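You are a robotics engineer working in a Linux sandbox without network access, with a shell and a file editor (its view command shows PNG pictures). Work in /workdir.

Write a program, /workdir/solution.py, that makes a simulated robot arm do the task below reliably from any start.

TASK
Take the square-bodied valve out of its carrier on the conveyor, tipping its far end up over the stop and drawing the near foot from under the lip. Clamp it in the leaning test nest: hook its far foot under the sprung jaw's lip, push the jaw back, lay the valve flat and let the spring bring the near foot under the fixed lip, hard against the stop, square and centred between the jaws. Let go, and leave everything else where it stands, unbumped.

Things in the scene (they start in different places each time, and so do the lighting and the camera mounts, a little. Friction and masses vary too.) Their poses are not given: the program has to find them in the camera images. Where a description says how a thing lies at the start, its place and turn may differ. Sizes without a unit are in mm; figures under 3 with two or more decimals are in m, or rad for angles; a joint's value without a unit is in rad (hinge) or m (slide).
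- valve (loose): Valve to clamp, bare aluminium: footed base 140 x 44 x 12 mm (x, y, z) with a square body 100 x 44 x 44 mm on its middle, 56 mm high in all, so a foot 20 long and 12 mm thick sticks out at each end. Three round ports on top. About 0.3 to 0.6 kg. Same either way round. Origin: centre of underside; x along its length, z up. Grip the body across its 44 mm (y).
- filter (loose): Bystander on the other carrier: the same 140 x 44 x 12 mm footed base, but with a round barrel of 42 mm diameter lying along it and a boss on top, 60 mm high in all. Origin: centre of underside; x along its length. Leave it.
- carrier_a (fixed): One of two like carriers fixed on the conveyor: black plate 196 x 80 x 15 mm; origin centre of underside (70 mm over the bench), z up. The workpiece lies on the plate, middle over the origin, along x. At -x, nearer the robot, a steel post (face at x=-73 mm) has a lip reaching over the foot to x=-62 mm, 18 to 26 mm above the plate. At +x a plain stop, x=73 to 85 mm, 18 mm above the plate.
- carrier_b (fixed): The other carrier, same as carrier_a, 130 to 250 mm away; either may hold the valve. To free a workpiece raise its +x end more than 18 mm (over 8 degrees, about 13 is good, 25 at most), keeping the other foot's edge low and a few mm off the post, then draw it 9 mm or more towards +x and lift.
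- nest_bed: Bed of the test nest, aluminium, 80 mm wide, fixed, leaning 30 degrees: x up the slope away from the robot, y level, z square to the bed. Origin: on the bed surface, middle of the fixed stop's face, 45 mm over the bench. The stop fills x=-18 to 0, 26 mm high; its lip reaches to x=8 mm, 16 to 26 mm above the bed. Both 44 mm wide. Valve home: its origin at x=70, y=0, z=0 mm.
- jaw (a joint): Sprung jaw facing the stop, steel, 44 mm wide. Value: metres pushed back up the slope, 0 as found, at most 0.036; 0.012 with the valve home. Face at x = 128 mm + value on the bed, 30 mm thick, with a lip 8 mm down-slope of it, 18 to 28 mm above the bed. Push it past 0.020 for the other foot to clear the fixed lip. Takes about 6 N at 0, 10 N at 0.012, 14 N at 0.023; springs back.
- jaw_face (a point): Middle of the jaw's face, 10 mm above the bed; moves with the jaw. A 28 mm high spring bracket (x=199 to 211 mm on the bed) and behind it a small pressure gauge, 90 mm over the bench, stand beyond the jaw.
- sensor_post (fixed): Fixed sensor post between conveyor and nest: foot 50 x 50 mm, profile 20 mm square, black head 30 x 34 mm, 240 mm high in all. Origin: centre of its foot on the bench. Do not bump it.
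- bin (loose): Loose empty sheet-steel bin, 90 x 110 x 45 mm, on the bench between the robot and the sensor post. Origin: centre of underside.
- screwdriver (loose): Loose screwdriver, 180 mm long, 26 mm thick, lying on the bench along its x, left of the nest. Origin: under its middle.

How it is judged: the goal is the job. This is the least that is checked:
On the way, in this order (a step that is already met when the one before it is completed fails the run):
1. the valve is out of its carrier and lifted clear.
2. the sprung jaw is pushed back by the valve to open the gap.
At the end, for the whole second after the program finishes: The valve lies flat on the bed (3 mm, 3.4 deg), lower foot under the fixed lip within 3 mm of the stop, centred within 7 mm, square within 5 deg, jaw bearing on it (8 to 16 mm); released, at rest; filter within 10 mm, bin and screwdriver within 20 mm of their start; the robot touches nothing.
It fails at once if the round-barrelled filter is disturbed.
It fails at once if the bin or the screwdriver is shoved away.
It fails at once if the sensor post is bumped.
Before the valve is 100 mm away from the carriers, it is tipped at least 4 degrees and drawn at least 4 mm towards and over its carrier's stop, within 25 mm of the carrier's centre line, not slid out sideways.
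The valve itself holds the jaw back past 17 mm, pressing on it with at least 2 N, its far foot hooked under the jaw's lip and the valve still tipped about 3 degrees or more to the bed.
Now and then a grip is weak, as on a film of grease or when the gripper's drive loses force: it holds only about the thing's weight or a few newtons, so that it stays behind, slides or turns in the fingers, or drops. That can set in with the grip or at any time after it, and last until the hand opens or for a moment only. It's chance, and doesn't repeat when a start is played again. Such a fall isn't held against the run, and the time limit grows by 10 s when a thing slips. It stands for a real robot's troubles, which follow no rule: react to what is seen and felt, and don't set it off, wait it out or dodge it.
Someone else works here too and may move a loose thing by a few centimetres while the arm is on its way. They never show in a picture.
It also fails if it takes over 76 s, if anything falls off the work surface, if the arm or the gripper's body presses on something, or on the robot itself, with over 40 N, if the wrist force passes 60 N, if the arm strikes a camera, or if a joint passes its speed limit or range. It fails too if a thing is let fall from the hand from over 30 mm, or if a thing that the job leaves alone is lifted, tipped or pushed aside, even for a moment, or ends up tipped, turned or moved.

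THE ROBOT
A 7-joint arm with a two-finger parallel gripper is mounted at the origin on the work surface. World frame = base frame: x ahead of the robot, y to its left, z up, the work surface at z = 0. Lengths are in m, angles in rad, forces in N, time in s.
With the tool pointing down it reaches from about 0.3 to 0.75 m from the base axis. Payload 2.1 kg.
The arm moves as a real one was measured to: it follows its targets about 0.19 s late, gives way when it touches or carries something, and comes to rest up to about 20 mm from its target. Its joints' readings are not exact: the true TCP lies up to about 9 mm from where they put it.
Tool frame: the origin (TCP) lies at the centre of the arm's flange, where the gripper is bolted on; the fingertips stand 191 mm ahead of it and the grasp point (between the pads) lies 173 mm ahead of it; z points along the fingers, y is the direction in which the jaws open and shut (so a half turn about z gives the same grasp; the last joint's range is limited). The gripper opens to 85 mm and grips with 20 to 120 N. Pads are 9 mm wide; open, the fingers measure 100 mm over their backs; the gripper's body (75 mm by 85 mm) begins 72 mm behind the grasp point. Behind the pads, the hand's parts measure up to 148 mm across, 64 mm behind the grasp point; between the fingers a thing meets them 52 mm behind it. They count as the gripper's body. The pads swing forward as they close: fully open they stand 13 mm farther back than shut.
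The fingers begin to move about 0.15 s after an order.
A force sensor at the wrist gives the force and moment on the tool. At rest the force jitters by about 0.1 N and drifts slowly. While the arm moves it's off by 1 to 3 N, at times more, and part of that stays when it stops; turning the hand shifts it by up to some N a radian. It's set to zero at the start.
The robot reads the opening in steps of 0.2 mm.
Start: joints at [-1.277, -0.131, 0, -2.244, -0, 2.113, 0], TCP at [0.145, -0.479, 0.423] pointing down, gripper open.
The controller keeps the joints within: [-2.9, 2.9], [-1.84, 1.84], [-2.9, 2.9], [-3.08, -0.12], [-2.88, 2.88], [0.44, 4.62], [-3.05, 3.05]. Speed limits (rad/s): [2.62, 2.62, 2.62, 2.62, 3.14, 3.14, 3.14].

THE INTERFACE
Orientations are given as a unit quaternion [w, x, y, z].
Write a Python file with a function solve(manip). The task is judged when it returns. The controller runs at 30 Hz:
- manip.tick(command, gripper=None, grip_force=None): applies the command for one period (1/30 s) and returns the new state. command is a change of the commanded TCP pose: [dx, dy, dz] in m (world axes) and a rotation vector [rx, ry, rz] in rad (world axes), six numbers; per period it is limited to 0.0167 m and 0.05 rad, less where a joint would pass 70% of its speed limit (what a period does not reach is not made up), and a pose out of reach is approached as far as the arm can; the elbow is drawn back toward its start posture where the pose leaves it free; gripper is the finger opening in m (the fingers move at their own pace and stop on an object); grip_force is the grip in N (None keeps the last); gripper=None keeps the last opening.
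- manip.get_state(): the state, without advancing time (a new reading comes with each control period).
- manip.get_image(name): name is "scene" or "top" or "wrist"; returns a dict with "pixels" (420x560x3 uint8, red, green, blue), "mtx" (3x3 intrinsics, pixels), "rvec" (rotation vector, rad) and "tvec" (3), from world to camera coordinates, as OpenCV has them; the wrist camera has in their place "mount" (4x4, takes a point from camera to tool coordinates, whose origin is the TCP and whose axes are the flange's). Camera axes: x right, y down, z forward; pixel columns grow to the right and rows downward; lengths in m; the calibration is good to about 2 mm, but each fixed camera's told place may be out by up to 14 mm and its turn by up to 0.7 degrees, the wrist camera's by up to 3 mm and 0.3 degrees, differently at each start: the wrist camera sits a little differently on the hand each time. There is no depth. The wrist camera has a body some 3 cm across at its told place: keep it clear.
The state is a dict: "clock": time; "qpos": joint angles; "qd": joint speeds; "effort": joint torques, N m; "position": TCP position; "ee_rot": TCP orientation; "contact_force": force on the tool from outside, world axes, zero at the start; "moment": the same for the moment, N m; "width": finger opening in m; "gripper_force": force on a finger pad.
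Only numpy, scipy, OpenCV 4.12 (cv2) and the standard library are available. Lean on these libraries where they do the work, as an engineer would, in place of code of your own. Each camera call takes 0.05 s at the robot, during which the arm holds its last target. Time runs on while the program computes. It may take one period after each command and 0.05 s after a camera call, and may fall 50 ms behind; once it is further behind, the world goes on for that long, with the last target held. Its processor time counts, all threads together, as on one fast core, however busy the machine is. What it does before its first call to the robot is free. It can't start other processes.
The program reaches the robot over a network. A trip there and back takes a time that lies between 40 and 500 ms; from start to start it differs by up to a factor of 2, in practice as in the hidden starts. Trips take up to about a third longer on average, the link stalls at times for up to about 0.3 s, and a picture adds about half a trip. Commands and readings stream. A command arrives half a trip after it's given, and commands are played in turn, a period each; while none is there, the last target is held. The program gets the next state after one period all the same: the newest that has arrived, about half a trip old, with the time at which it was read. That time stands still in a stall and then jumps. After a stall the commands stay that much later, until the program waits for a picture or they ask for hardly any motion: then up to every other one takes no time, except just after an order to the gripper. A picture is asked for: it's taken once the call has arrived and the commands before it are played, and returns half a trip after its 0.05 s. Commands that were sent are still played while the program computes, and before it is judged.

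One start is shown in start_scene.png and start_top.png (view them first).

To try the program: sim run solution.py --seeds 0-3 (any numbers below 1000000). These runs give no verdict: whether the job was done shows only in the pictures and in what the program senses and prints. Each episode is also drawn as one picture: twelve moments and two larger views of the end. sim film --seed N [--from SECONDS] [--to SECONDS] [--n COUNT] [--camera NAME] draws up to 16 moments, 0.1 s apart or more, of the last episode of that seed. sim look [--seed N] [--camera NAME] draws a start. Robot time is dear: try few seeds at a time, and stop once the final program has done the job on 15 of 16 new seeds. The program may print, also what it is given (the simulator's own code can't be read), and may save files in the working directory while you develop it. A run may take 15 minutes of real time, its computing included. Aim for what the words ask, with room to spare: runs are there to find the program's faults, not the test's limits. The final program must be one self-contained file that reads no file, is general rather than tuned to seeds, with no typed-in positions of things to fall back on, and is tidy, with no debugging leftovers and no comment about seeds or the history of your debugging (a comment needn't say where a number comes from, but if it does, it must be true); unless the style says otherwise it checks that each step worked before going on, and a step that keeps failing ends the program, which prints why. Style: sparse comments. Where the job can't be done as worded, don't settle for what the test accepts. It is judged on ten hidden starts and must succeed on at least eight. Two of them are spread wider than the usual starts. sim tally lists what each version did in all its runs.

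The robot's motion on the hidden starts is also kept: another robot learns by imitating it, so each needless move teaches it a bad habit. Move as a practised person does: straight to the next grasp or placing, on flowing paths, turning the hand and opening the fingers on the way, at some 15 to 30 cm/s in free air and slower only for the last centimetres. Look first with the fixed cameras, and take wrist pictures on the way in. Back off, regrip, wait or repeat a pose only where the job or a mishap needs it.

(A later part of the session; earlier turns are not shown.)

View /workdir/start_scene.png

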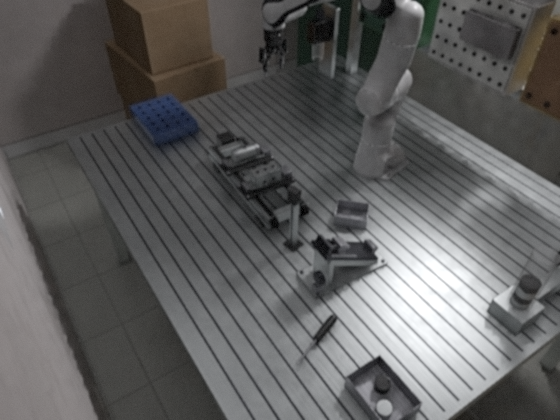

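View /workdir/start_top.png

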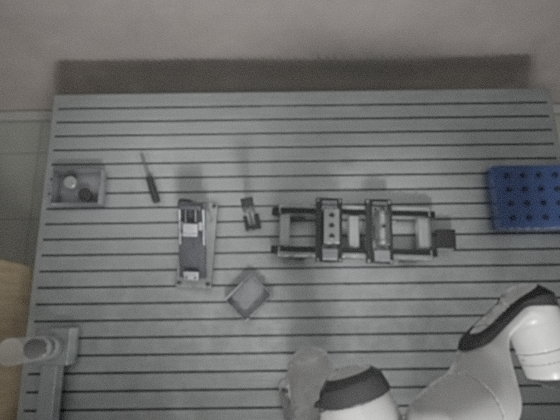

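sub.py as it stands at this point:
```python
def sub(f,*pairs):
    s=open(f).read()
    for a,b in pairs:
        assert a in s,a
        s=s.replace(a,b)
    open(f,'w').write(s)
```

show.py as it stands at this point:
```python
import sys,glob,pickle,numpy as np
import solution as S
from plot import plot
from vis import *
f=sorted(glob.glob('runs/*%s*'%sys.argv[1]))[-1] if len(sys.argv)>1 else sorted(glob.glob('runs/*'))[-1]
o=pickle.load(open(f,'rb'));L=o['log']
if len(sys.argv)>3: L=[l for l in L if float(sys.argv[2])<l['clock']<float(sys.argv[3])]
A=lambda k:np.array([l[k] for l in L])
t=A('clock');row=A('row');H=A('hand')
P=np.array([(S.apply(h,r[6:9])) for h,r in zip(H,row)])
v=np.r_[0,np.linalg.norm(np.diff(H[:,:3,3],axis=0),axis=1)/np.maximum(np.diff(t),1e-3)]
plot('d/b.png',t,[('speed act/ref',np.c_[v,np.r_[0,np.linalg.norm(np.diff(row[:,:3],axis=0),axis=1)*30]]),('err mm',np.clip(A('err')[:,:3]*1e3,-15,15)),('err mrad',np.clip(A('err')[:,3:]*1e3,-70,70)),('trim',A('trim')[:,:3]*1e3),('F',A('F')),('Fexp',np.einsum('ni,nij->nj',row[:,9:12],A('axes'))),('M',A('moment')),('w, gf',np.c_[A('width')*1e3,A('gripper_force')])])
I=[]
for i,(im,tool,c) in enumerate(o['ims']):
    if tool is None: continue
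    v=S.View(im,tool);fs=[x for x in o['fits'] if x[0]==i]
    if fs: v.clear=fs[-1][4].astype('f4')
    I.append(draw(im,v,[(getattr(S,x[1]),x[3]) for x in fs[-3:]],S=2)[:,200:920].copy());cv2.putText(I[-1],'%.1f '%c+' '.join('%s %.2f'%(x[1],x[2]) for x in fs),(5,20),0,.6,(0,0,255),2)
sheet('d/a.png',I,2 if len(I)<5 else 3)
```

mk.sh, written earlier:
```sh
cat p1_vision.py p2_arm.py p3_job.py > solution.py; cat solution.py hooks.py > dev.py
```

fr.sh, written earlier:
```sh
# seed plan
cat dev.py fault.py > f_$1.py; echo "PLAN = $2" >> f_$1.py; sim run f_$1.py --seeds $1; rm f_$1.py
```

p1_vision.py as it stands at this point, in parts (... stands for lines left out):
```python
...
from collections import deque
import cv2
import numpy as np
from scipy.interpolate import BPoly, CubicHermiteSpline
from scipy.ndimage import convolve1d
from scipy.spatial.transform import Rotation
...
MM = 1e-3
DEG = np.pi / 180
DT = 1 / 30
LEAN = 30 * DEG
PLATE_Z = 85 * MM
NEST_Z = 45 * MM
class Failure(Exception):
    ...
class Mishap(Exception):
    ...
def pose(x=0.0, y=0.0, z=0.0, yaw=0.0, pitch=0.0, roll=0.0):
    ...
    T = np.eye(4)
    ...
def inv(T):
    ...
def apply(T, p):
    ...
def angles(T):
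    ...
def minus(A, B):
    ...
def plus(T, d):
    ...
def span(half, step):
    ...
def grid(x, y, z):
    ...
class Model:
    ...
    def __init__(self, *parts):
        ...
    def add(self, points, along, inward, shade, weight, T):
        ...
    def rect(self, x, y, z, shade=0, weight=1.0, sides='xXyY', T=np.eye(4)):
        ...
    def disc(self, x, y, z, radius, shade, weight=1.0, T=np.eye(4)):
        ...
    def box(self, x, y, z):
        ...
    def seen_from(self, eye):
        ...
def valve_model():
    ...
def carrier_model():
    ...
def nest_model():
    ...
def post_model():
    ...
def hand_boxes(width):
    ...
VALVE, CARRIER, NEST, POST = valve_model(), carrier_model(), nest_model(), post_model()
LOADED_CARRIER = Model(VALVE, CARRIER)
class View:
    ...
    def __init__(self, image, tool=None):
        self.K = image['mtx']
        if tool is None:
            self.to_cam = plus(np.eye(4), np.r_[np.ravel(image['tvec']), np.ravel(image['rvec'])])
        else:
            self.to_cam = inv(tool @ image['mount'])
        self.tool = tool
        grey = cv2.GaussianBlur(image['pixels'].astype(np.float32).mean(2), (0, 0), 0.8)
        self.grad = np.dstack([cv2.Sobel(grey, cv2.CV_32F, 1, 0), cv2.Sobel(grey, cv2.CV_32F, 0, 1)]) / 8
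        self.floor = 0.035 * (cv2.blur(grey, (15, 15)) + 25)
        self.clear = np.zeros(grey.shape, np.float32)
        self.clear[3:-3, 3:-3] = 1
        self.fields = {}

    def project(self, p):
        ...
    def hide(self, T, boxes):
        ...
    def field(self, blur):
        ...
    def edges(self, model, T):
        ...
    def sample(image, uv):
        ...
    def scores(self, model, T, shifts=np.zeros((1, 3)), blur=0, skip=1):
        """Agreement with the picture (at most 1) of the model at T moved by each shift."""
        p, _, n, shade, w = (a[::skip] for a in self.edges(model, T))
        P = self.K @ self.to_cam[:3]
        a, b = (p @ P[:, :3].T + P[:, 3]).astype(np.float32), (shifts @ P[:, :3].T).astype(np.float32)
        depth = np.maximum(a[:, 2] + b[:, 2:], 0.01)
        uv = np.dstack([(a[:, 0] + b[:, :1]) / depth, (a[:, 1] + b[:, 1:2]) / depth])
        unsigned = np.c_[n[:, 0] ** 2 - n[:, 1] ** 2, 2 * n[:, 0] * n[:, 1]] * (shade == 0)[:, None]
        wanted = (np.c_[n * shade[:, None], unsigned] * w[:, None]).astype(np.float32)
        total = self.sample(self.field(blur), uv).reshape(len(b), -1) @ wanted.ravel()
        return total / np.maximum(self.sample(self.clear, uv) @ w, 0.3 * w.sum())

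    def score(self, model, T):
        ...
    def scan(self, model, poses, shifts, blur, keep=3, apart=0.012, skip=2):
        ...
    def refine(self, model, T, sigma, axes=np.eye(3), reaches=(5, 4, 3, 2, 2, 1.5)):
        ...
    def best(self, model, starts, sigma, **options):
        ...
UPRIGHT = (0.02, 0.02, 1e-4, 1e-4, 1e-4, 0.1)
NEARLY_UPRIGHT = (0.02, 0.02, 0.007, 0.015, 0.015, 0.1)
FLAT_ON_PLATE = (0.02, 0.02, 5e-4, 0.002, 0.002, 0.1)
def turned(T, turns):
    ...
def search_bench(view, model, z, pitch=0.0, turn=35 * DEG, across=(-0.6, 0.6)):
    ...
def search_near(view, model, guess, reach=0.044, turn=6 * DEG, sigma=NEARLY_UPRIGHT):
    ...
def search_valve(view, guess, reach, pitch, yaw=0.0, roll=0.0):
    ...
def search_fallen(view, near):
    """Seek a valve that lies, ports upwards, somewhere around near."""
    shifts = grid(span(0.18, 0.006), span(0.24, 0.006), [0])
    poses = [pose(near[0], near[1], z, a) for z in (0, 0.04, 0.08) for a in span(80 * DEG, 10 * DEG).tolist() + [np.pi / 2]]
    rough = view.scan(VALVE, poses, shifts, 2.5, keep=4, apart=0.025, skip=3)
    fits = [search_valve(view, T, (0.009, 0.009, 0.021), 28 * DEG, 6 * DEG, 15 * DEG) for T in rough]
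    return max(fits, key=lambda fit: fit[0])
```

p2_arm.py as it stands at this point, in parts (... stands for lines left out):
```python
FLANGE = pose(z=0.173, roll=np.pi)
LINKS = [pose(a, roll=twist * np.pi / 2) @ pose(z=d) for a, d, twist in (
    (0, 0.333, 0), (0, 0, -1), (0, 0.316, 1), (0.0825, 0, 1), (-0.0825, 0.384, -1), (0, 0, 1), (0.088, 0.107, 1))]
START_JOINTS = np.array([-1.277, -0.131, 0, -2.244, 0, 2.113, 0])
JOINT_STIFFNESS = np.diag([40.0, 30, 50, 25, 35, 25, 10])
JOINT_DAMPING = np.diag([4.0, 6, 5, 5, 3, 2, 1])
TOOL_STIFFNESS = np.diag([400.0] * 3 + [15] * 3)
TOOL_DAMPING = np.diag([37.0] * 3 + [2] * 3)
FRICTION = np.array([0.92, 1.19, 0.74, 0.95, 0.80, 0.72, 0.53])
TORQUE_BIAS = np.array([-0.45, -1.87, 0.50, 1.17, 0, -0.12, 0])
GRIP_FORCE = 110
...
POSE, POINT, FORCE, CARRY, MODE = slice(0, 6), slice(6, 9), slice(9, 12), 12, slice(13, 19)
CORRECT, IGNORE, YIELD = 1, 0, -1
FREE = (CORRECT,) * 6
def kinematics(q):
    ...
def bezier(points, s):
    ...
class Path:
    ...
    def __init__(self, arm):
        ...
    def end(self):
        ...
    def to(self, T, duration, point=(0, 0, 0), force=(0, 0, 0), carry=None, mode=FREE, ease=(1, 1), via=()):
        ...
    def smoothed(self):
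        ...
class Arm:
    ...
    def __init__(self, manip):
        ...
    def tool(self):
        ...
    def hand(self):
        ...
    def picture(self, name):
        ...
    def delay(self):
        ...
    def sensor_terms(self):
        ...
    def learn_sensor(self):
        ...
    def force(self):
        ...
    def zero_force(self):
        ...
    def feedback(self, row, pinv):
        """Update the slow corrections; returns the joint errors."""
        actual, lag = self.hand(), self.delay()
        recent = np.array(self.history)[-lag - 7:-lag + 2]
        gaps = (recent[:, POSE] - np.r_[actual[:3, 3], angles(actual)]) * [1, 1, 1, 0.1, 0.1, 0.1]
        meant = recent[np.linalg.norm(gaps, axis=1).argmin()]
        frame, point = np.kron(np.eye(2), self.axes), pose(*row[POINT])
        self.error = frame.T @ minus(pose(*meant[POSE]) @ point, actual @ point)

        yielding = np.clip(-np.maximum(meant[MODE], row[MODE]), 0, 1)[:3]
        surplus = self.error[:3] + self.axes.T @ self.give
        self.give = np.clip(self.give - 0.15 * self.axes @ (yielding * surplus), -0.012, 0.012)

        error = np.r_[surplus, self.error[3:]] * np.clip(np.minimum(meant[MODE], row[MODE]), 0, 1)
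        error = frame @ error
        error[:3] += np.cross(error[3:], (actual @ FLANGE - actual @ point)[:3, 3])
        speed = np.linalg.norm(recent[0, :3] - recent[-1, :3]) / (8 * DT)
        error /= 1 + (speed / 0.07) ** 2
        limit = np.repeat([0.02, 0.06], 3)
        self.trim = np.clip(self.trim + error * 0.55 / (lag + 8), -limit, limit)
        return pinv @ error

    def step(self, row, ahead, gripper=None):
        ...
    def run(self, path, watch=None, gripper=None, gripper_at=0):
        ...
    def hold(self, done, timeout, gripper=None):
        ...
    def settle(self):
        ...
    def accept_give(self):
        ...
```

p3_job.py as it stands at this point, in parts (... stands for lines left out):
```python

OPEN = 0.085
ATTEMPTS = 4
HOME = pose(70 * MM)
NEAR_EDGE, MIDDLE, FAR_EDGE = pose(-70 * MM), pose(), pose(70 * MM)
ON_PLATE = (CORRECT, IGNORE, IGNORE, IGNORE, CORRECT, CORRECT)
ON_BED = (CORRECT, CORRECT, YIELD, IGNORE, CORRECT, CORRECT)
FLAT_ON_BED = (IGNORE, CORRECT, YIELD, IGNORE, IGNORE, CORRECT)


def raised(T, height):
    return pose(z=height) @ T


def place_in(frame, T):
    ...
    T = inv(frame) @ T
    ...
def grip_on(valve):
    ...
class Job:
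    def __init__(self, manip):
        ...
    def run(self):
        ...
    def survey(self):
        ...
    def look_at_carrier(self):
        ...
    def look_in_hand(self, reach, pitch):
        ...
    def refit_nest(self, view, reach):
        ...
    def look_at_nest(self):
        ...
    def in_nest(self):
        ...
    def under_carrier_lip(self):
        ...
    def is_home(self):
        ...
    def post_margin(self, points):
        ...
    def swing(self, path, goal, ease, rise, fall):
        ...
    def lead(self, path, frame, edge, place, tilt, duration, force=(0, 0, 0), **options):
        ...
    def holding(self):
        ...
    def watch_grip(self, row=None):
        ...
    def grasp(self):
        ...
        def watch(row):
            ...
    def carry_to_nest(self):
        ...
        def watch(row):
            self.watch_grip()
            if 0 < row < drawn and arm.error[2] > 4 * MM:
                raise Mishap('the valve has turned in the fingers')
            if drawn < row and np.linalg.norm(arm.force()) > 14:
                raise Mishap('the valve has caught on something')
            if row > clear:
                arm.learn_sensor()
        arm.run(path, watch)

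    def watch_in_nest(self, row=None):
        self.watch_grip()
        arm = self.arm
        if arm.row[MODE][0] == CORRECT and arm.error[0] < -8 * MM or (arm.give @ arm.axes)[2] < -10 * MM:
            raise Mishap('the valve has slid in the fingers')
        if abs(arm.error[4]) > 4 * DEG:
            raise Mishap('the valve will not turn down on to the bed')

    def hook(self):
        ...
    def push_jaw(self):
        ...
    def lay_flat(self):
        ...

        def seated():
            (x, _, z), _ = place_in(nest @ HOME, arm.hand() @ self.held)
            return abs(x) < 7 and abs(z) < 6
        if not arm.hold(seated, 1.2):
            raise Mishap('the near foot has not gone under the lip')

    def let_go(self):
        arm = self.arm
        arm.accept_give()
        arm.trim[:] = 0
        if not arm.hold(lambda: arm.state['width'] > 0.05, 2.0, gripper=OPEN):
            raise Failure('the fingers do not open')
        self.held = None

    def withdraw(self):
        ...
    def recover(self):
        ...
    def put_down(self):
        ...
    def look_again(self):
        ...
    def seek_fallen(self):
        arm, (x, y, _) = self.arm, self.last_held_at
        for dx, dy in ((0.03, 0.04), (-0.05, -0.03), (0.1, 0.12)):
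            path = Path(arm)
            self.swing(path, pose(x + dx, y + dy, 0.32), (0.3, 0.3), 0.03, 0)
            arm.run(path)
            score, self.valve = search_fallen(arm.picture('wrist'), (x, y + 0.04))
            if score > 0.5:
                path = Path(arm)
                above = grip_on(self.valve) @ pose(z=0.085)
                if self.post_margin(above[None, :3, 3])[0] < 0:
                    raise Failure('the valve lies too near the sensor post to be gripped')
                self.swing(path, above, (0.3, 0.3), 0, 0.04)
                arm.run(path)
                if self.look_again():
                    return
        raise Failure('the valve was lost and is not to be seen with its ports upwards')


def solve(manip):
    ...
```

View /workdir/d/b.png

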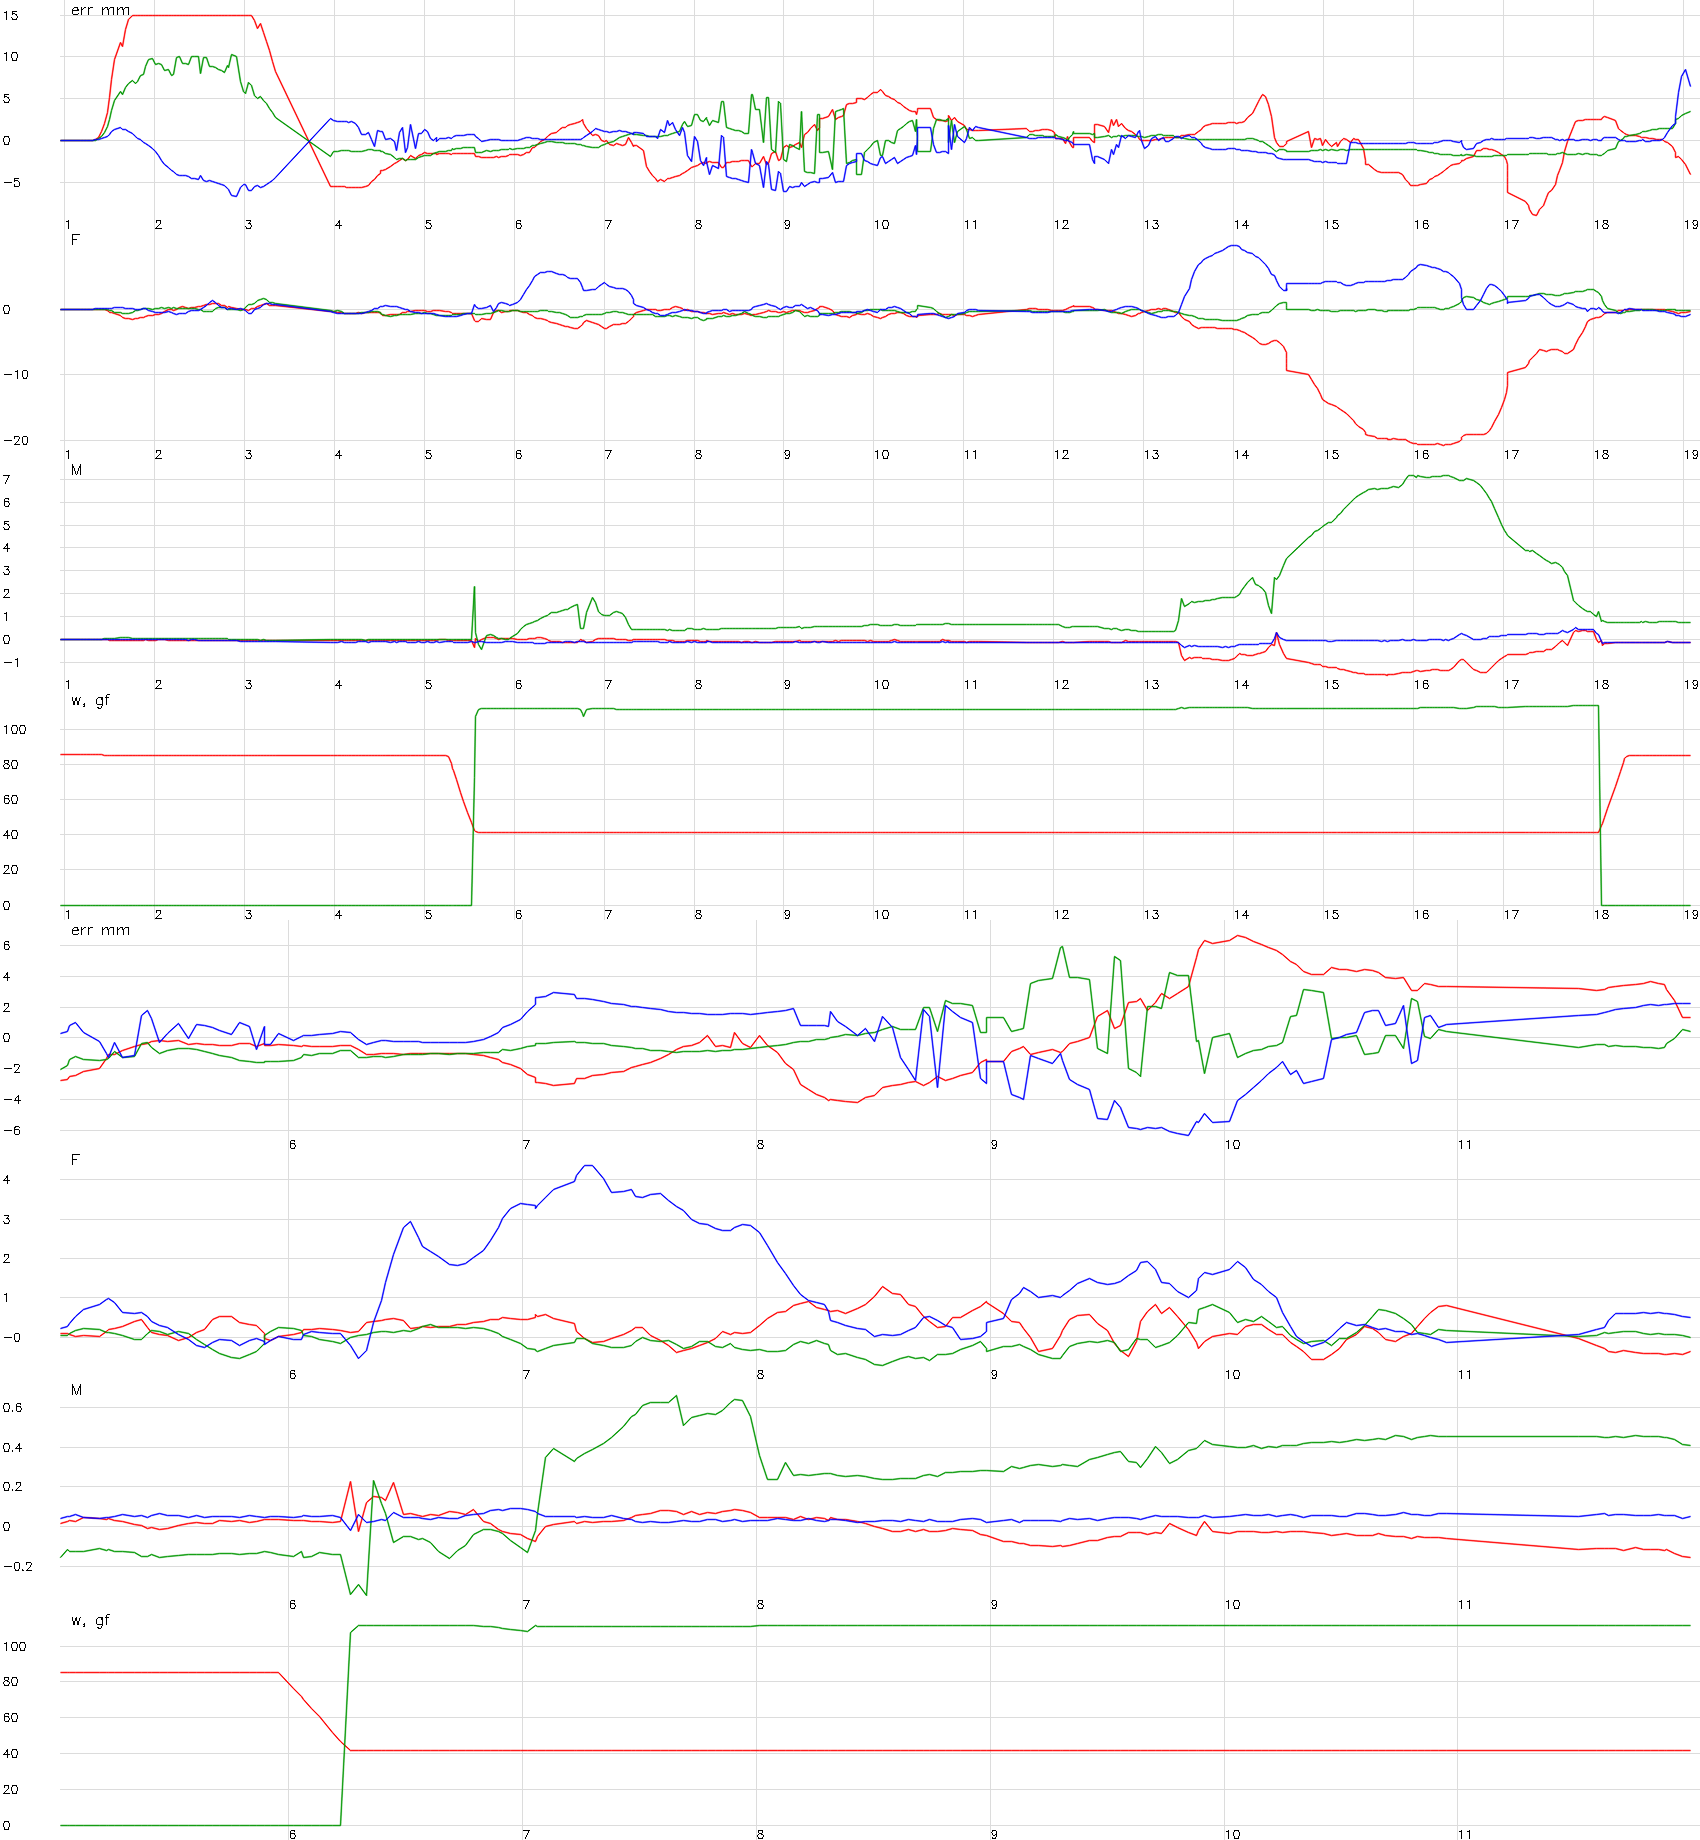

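```bash
cd /workdir; python3 - <<'E'
from sub import sub
import re
sub('p1_vision.py',("        self.tool = tool\n","        self.least_seen = 0.3\n"),("0.3 * w.sum())","self.least_seen * w.sum())"),
("""    shifts = grid(span(0.18, 0.006), span(0.24, 0.006), [0])
    poses = [pose(near[0], near[1], z, a) for z in (0, 0.04, 0.08) for a in span(80 * DEG, 10 * DEG).tolist() + [np.pi / 2]]
""","""    view.least_seen = 0.8
    shifts = grid(span(0.18, 0.006), span(0.21, 0.006), [0])
    poses = [pose(*near, z, a * DEG) for z in (0, 0.04, 0.08) for a in range(-90, 90, 10)]
"""))
sub('p2_arm.py',("[-lag - 7:-lag + 2]","[-lag - 11:-lag + 2]"),("/ (8 * DT)","/ (len(recent) * DT)"),
("""        error /= 1 + (speed / 0.07) ** 2
        limit = np.repeat([0.02, 0.06], 3)
""","""        limit = np.repeat([0.02, 0.06], 3)
        error = np.clip(error, -limit / 2, limit / 2) / (1 + (speed / 0.05) ** 2)
"""))
s=open('p3_job.py').read()
a=s.index("    def watch_in_nest"); b=s.index("    def let_go")
s=s[:a]+'''    def far_edge(self):
        return place_in(self.nest, self.arm.hand() @ self.held @ FAR_EDGE)[0]

    def thrust(self):
        return -self.arm.force() @ self.nest[:3, 0]

    def watch_in_nest(self, row=None):
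        self.watch_grip()
        arm = self.arm
        ahead = arm.row[MODE][0] == CORRECT and arm.error[0] < -9 * MM
        if ahead or arm.give @ self.nest[:3, 2] < -10 * MM:
            raise Mishap('the valve has slid in the fingers')
        if abs(arm.error[4]) > 5 * DEG:
            raise Mishap('the valve will not turn as the hand does')

    def hook(self):
        """Set the far foot's edge on the bed and slide it under the lip until the jaw gives."""
        arm, nest = self.arm, self.nest
        arm.axes = nest[:3, :3]
        (x, _, z), (_, tilt, _) = place_in(nest, arm.hand() @ self.held @ FAR_EDGE)
        if tilt > -6 and x > 136 and z < 6:
            return
        path = Path(arm)
        if z > 36:
            self.lead(path, nest, FAR_EDGE, (108, 0, 36), -20, 0.55, ease=(0.8, 0.8), via=[apply(nest, [0.115, 0, 0.055])])
            self.lead(path, nest, FAR_EDGE, (108, 0, 6), -20, 0.5, ease=(1.4, 0.6))
        elif x < 112:
            self.lead(path, nest, FAR_EDGE, (108, 0, 6), min(tilt, -20), 0.6, carry=1)
        if z > 36 or x < 112:
            self.lead(path, nest, FAR_EDGE, (112, 0, 1), -20, 0.4, (-1, 0, 4), mode=ON_BED)
        self.lead(path, nest, FAR_EDGE, (122, 0, 1), -18, 0.4, (-3, 0, 4), carry=1, mode=ON_BED)
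        self.lead(path, nest, FAR_EDGE, (130, 0, 1), -17, 0.35, (-12, 0, 5), mode=ON_BED)
        arm.run(path, self.watch_in_nest)
        if not arm.hold(lambda: self.thrust() > 8.5 or self.far_edge()[0] > 137, 1.5) or self.thrust() < 8.5:
            raise Mishap('the far foot does not bear on the jaw')
        if self.far_edge()[2] > 12:
            raise Mishap('the far foot is not under the lip')

    def push_jaw(self):
        arm = self.arm
        self.touch_bed()
        flat = place_in(self.nest, arm.hand() @ self.held)[1][1] > -6
        goal = 148 if flat else 155
        path = Path(arm)
        self.lead(path, self.nest, FAR_EDGE, (goal, 0, 0), 0 if flat else -14, 0.8, (-21, 0, 7), carry=1, mode=PRESSED_ON_BED)
        arm.run(path, self.watch_in_nest)
        arm.hold(lambda: self.far_edge()[0] > goal - 4 or self.thrust() > 29, 2.0)
        if self.thrust() < 13.5:
            raise Mishap('the valve is not holding the jaw back')
        if self.far_edge()[0] < goal - 7:
            raise Mishap('the jaw has not gone back')
        return flat

    def touch_bed(self):
        """The far foot's edge is on the bed: take the bed's height from it."""
        self.arm.accept_give()
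        self.nest = self.nest @ pose(z=self.far_edge()[2] * MM)

    def lay_flat(self):
        arm = self.arm
        self.touch_bed()
        nest, path = self.nest, Path(arm)
        (x, _, _), (_, tilt, _) = place_in(nest, path.end @ self.held @ FAR_EDGE)
        if tilt < -6:
            x = 158
            self.lead(path, nest, FAR_EDGE, (x, 0, 0), 0, 0.85, (-19.5, 0, 5), mode=PRESSED_ON_BED)
        self.lead(path, nest, MIDDLE, (x - 72, 0, 0), 0.5, 0.25, (-12, 0, 4), mode=FLAT_ON_BED)
        self.lead(path, nest, MIDDLE, (70, 0, 0), 0.5, 0.55, (-6, 0, 4), mode=FLAT_ON_BED)
        self.lead(path, nest, MIDDLE, (70, 0, 0), 0, 0.25, (0, 0, 1), carry=0, mode=FLAT_ON_BED)
        arm.run(path, self.watch_in_nest)

        def seated():
            (x, _, z), _ = place_in(nest @ HOME, arm.hand() @ self.held)
            return abs(x) < 7 and abs(z) < 6
        if not arm.hold(seated, 1.2):
            raise Mishap('the near foot has not gone under the lip')

'''+s[b:]
open('p3_job.py','w').write(s)
sub('p3_job.py',("        return flat\n",""),("FLAT_ON_BED = ","PRESSED_ON_BED = (CORRECT, CORRECT, IGNORE, IGNORE, CORRECT, CORRECT)\nFLAT_ON_BED = "),("arm.error[2] > 4 * MM","arm.error[2] > 3 * MM"),
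("""        for dx, dy in ((0.03, 0.04), (-0.05, -0.03), (0.1, 0.12)):
            path = Path(arm)
            self.swing(path, pose(x + dx, y + dy, 0.32), (0.3, 0.3), 0.03, 0)
            arm.run(path)
            score, self.valve = search_fallen(arm.picture('wrist'), (x, y + 0.04))
""","""        for dx, dy in ((0.02, 0), (-0.12, 0), (0.08, 0.1)):
            spot = np.array([x + dx, y + dy])
            spot *= np.clip(np.linalg.norm(spot), 0.35, 0.64) / np.linalg.norm(spot)
            path = Path(arm)
            self.swing(path, pose(*spot, 0.32), (0.3, 0.3), 0.03, 0)
            arm.run(path)
            score, self.valve = search_fallen(arm.picture('wrist'), spot - [0.03, 0])
"""))
E
sh mk.sh; (sh fr.sh 7 "('carry_to_nest',1,0.0440,9999)" > d/o1 & sleep 3; sh fr.sh 8 "('hook',25,0.0440,9999)" > d/o2 & sleep 3; sh fr.sh 9 "('push_jaw',18,0.0440,9999)" > d/o3; wait); cat d/o1 d/o2 d/o3
```

```text
seed 7: ran (26.96 s, 1.23 s of it while the program computed)
  peaks (forces smoothed over 0.04 s; joint_speed as a share of its limit): {'wrist_N': 25.95, 'joint_speed': 0.22}
  printed:
      > grasp 4.4;  > carry_to_nest 6.1;Mishap at 7.2 s: the valve has turned in the fingers.
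      > put_down 7.2;  > look_again 10.2;  > grasp 10.6;  > carry_to_nest 12.2;  > look_at_nest 16.8;  > hook 17.4;  > push_jaw 20.1;  > lay_flat 21.4;  > withdraw 24.1;end [-0.2  1.5  1.4  0.2 -0.4  0.3]
    The valve is clamped in the nest.
    LO:0.63 NE:0.70 PO:0.87 CA:0.84 VA:0.87 VA:0.79 VA:0.83 VA:0.94 NE:0.89 VA:0.88 NE:0.79
    /workdir/runs/016_18384.pkl lag 8
seed 7 drawn, picture: /workdir/pics/film_20_7.png
1 run
seed 8: ran (28.98 s, 1.31 s of it while the program computed)
  peaks (forces smoothed over 0.04 s; joint_speed as a share of its limit): {'wrist_N': 26.73, 'joint_speed': 0.23}
  printed:
      > grasp 4.4;  > carry_to_nest 6.2;  > look_at_nest 10.9;  > hook 11.3;Mishap at 14.0 s: the far foot does not bear on the jaw.
      > put_down 14.0;  > look_again 17.5;  > grasp 18.0;  > hook 19.4;  > push_jaw 21.8;  > lay_flat 23.1;  > withdraw 26.0;end [-0.3 -1.2  0.8 -0.2 -0.3  0.1]
    The valve is clamped in the nest.
    LO:0.54 NE:0.71 PO:0.84 CA:0.82 VA:0.89 VA:0.92 NE:0.86 VA:0.50 VA:0.92 VA:0.91 NE:0.82 VA:0.90 NE:0.75
    /workdir/runs/017_18394.pkl lag 10
seed 8 drawn, picture: /workdir/pics/film_21_8.png
1 run
seed 9: ran (31.03 s, 3.39 s of it while the program computed)
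  peaks (forces smoothed over 0.04 s; joint_speed as a share of its limit): {'wrist_N': 20.3, 'joint_speed': 0.39}
  printed:
      > grasp 4.1;  > carry_to_nest 5.9;  > look_at_nest 11.7;  > hook 12.1;  > push_jaw 14.9;Mishap at 16.1 s: the valve is not holding the jaw back.
      > put_down 16.1;  > look_again 19.6;  > seek_fallen 20.1;  > look_again 26.2;Stopped: the valve was lost and is not to be seen with its ports upwards.
    LO:0.61 NE:0.69 PO:0.84 CA:0.76 VA:0.89 VA:0.90 NE:0.84 VA:0.37 VA:0.43 VA:0.26 VA:0.36 VA:0.36 VA:0.30 VA:0.33 VA:0.30 VA:0.63 VA:0.41 VA:0.27 VA:0.52 VA:0.25 VA:0.34 VA:0.26 VA:0.41 VA:0.34 VA:0.36
    /workdir/runs/018_18497.pkl lag 11
seed 9 drawn, picture: /workdir/pics/film_22_9.png
1 run
```

```bash
cd /workdir; python3 show.py 018_ 11 21; sim film --seed 9 --from 15 --to 20 --n 16 --camera wrist
```

View /workdir/d/b.png

View /workdir/d/a.png

```text
picture: /workdir/pics/part_0_9.png
```

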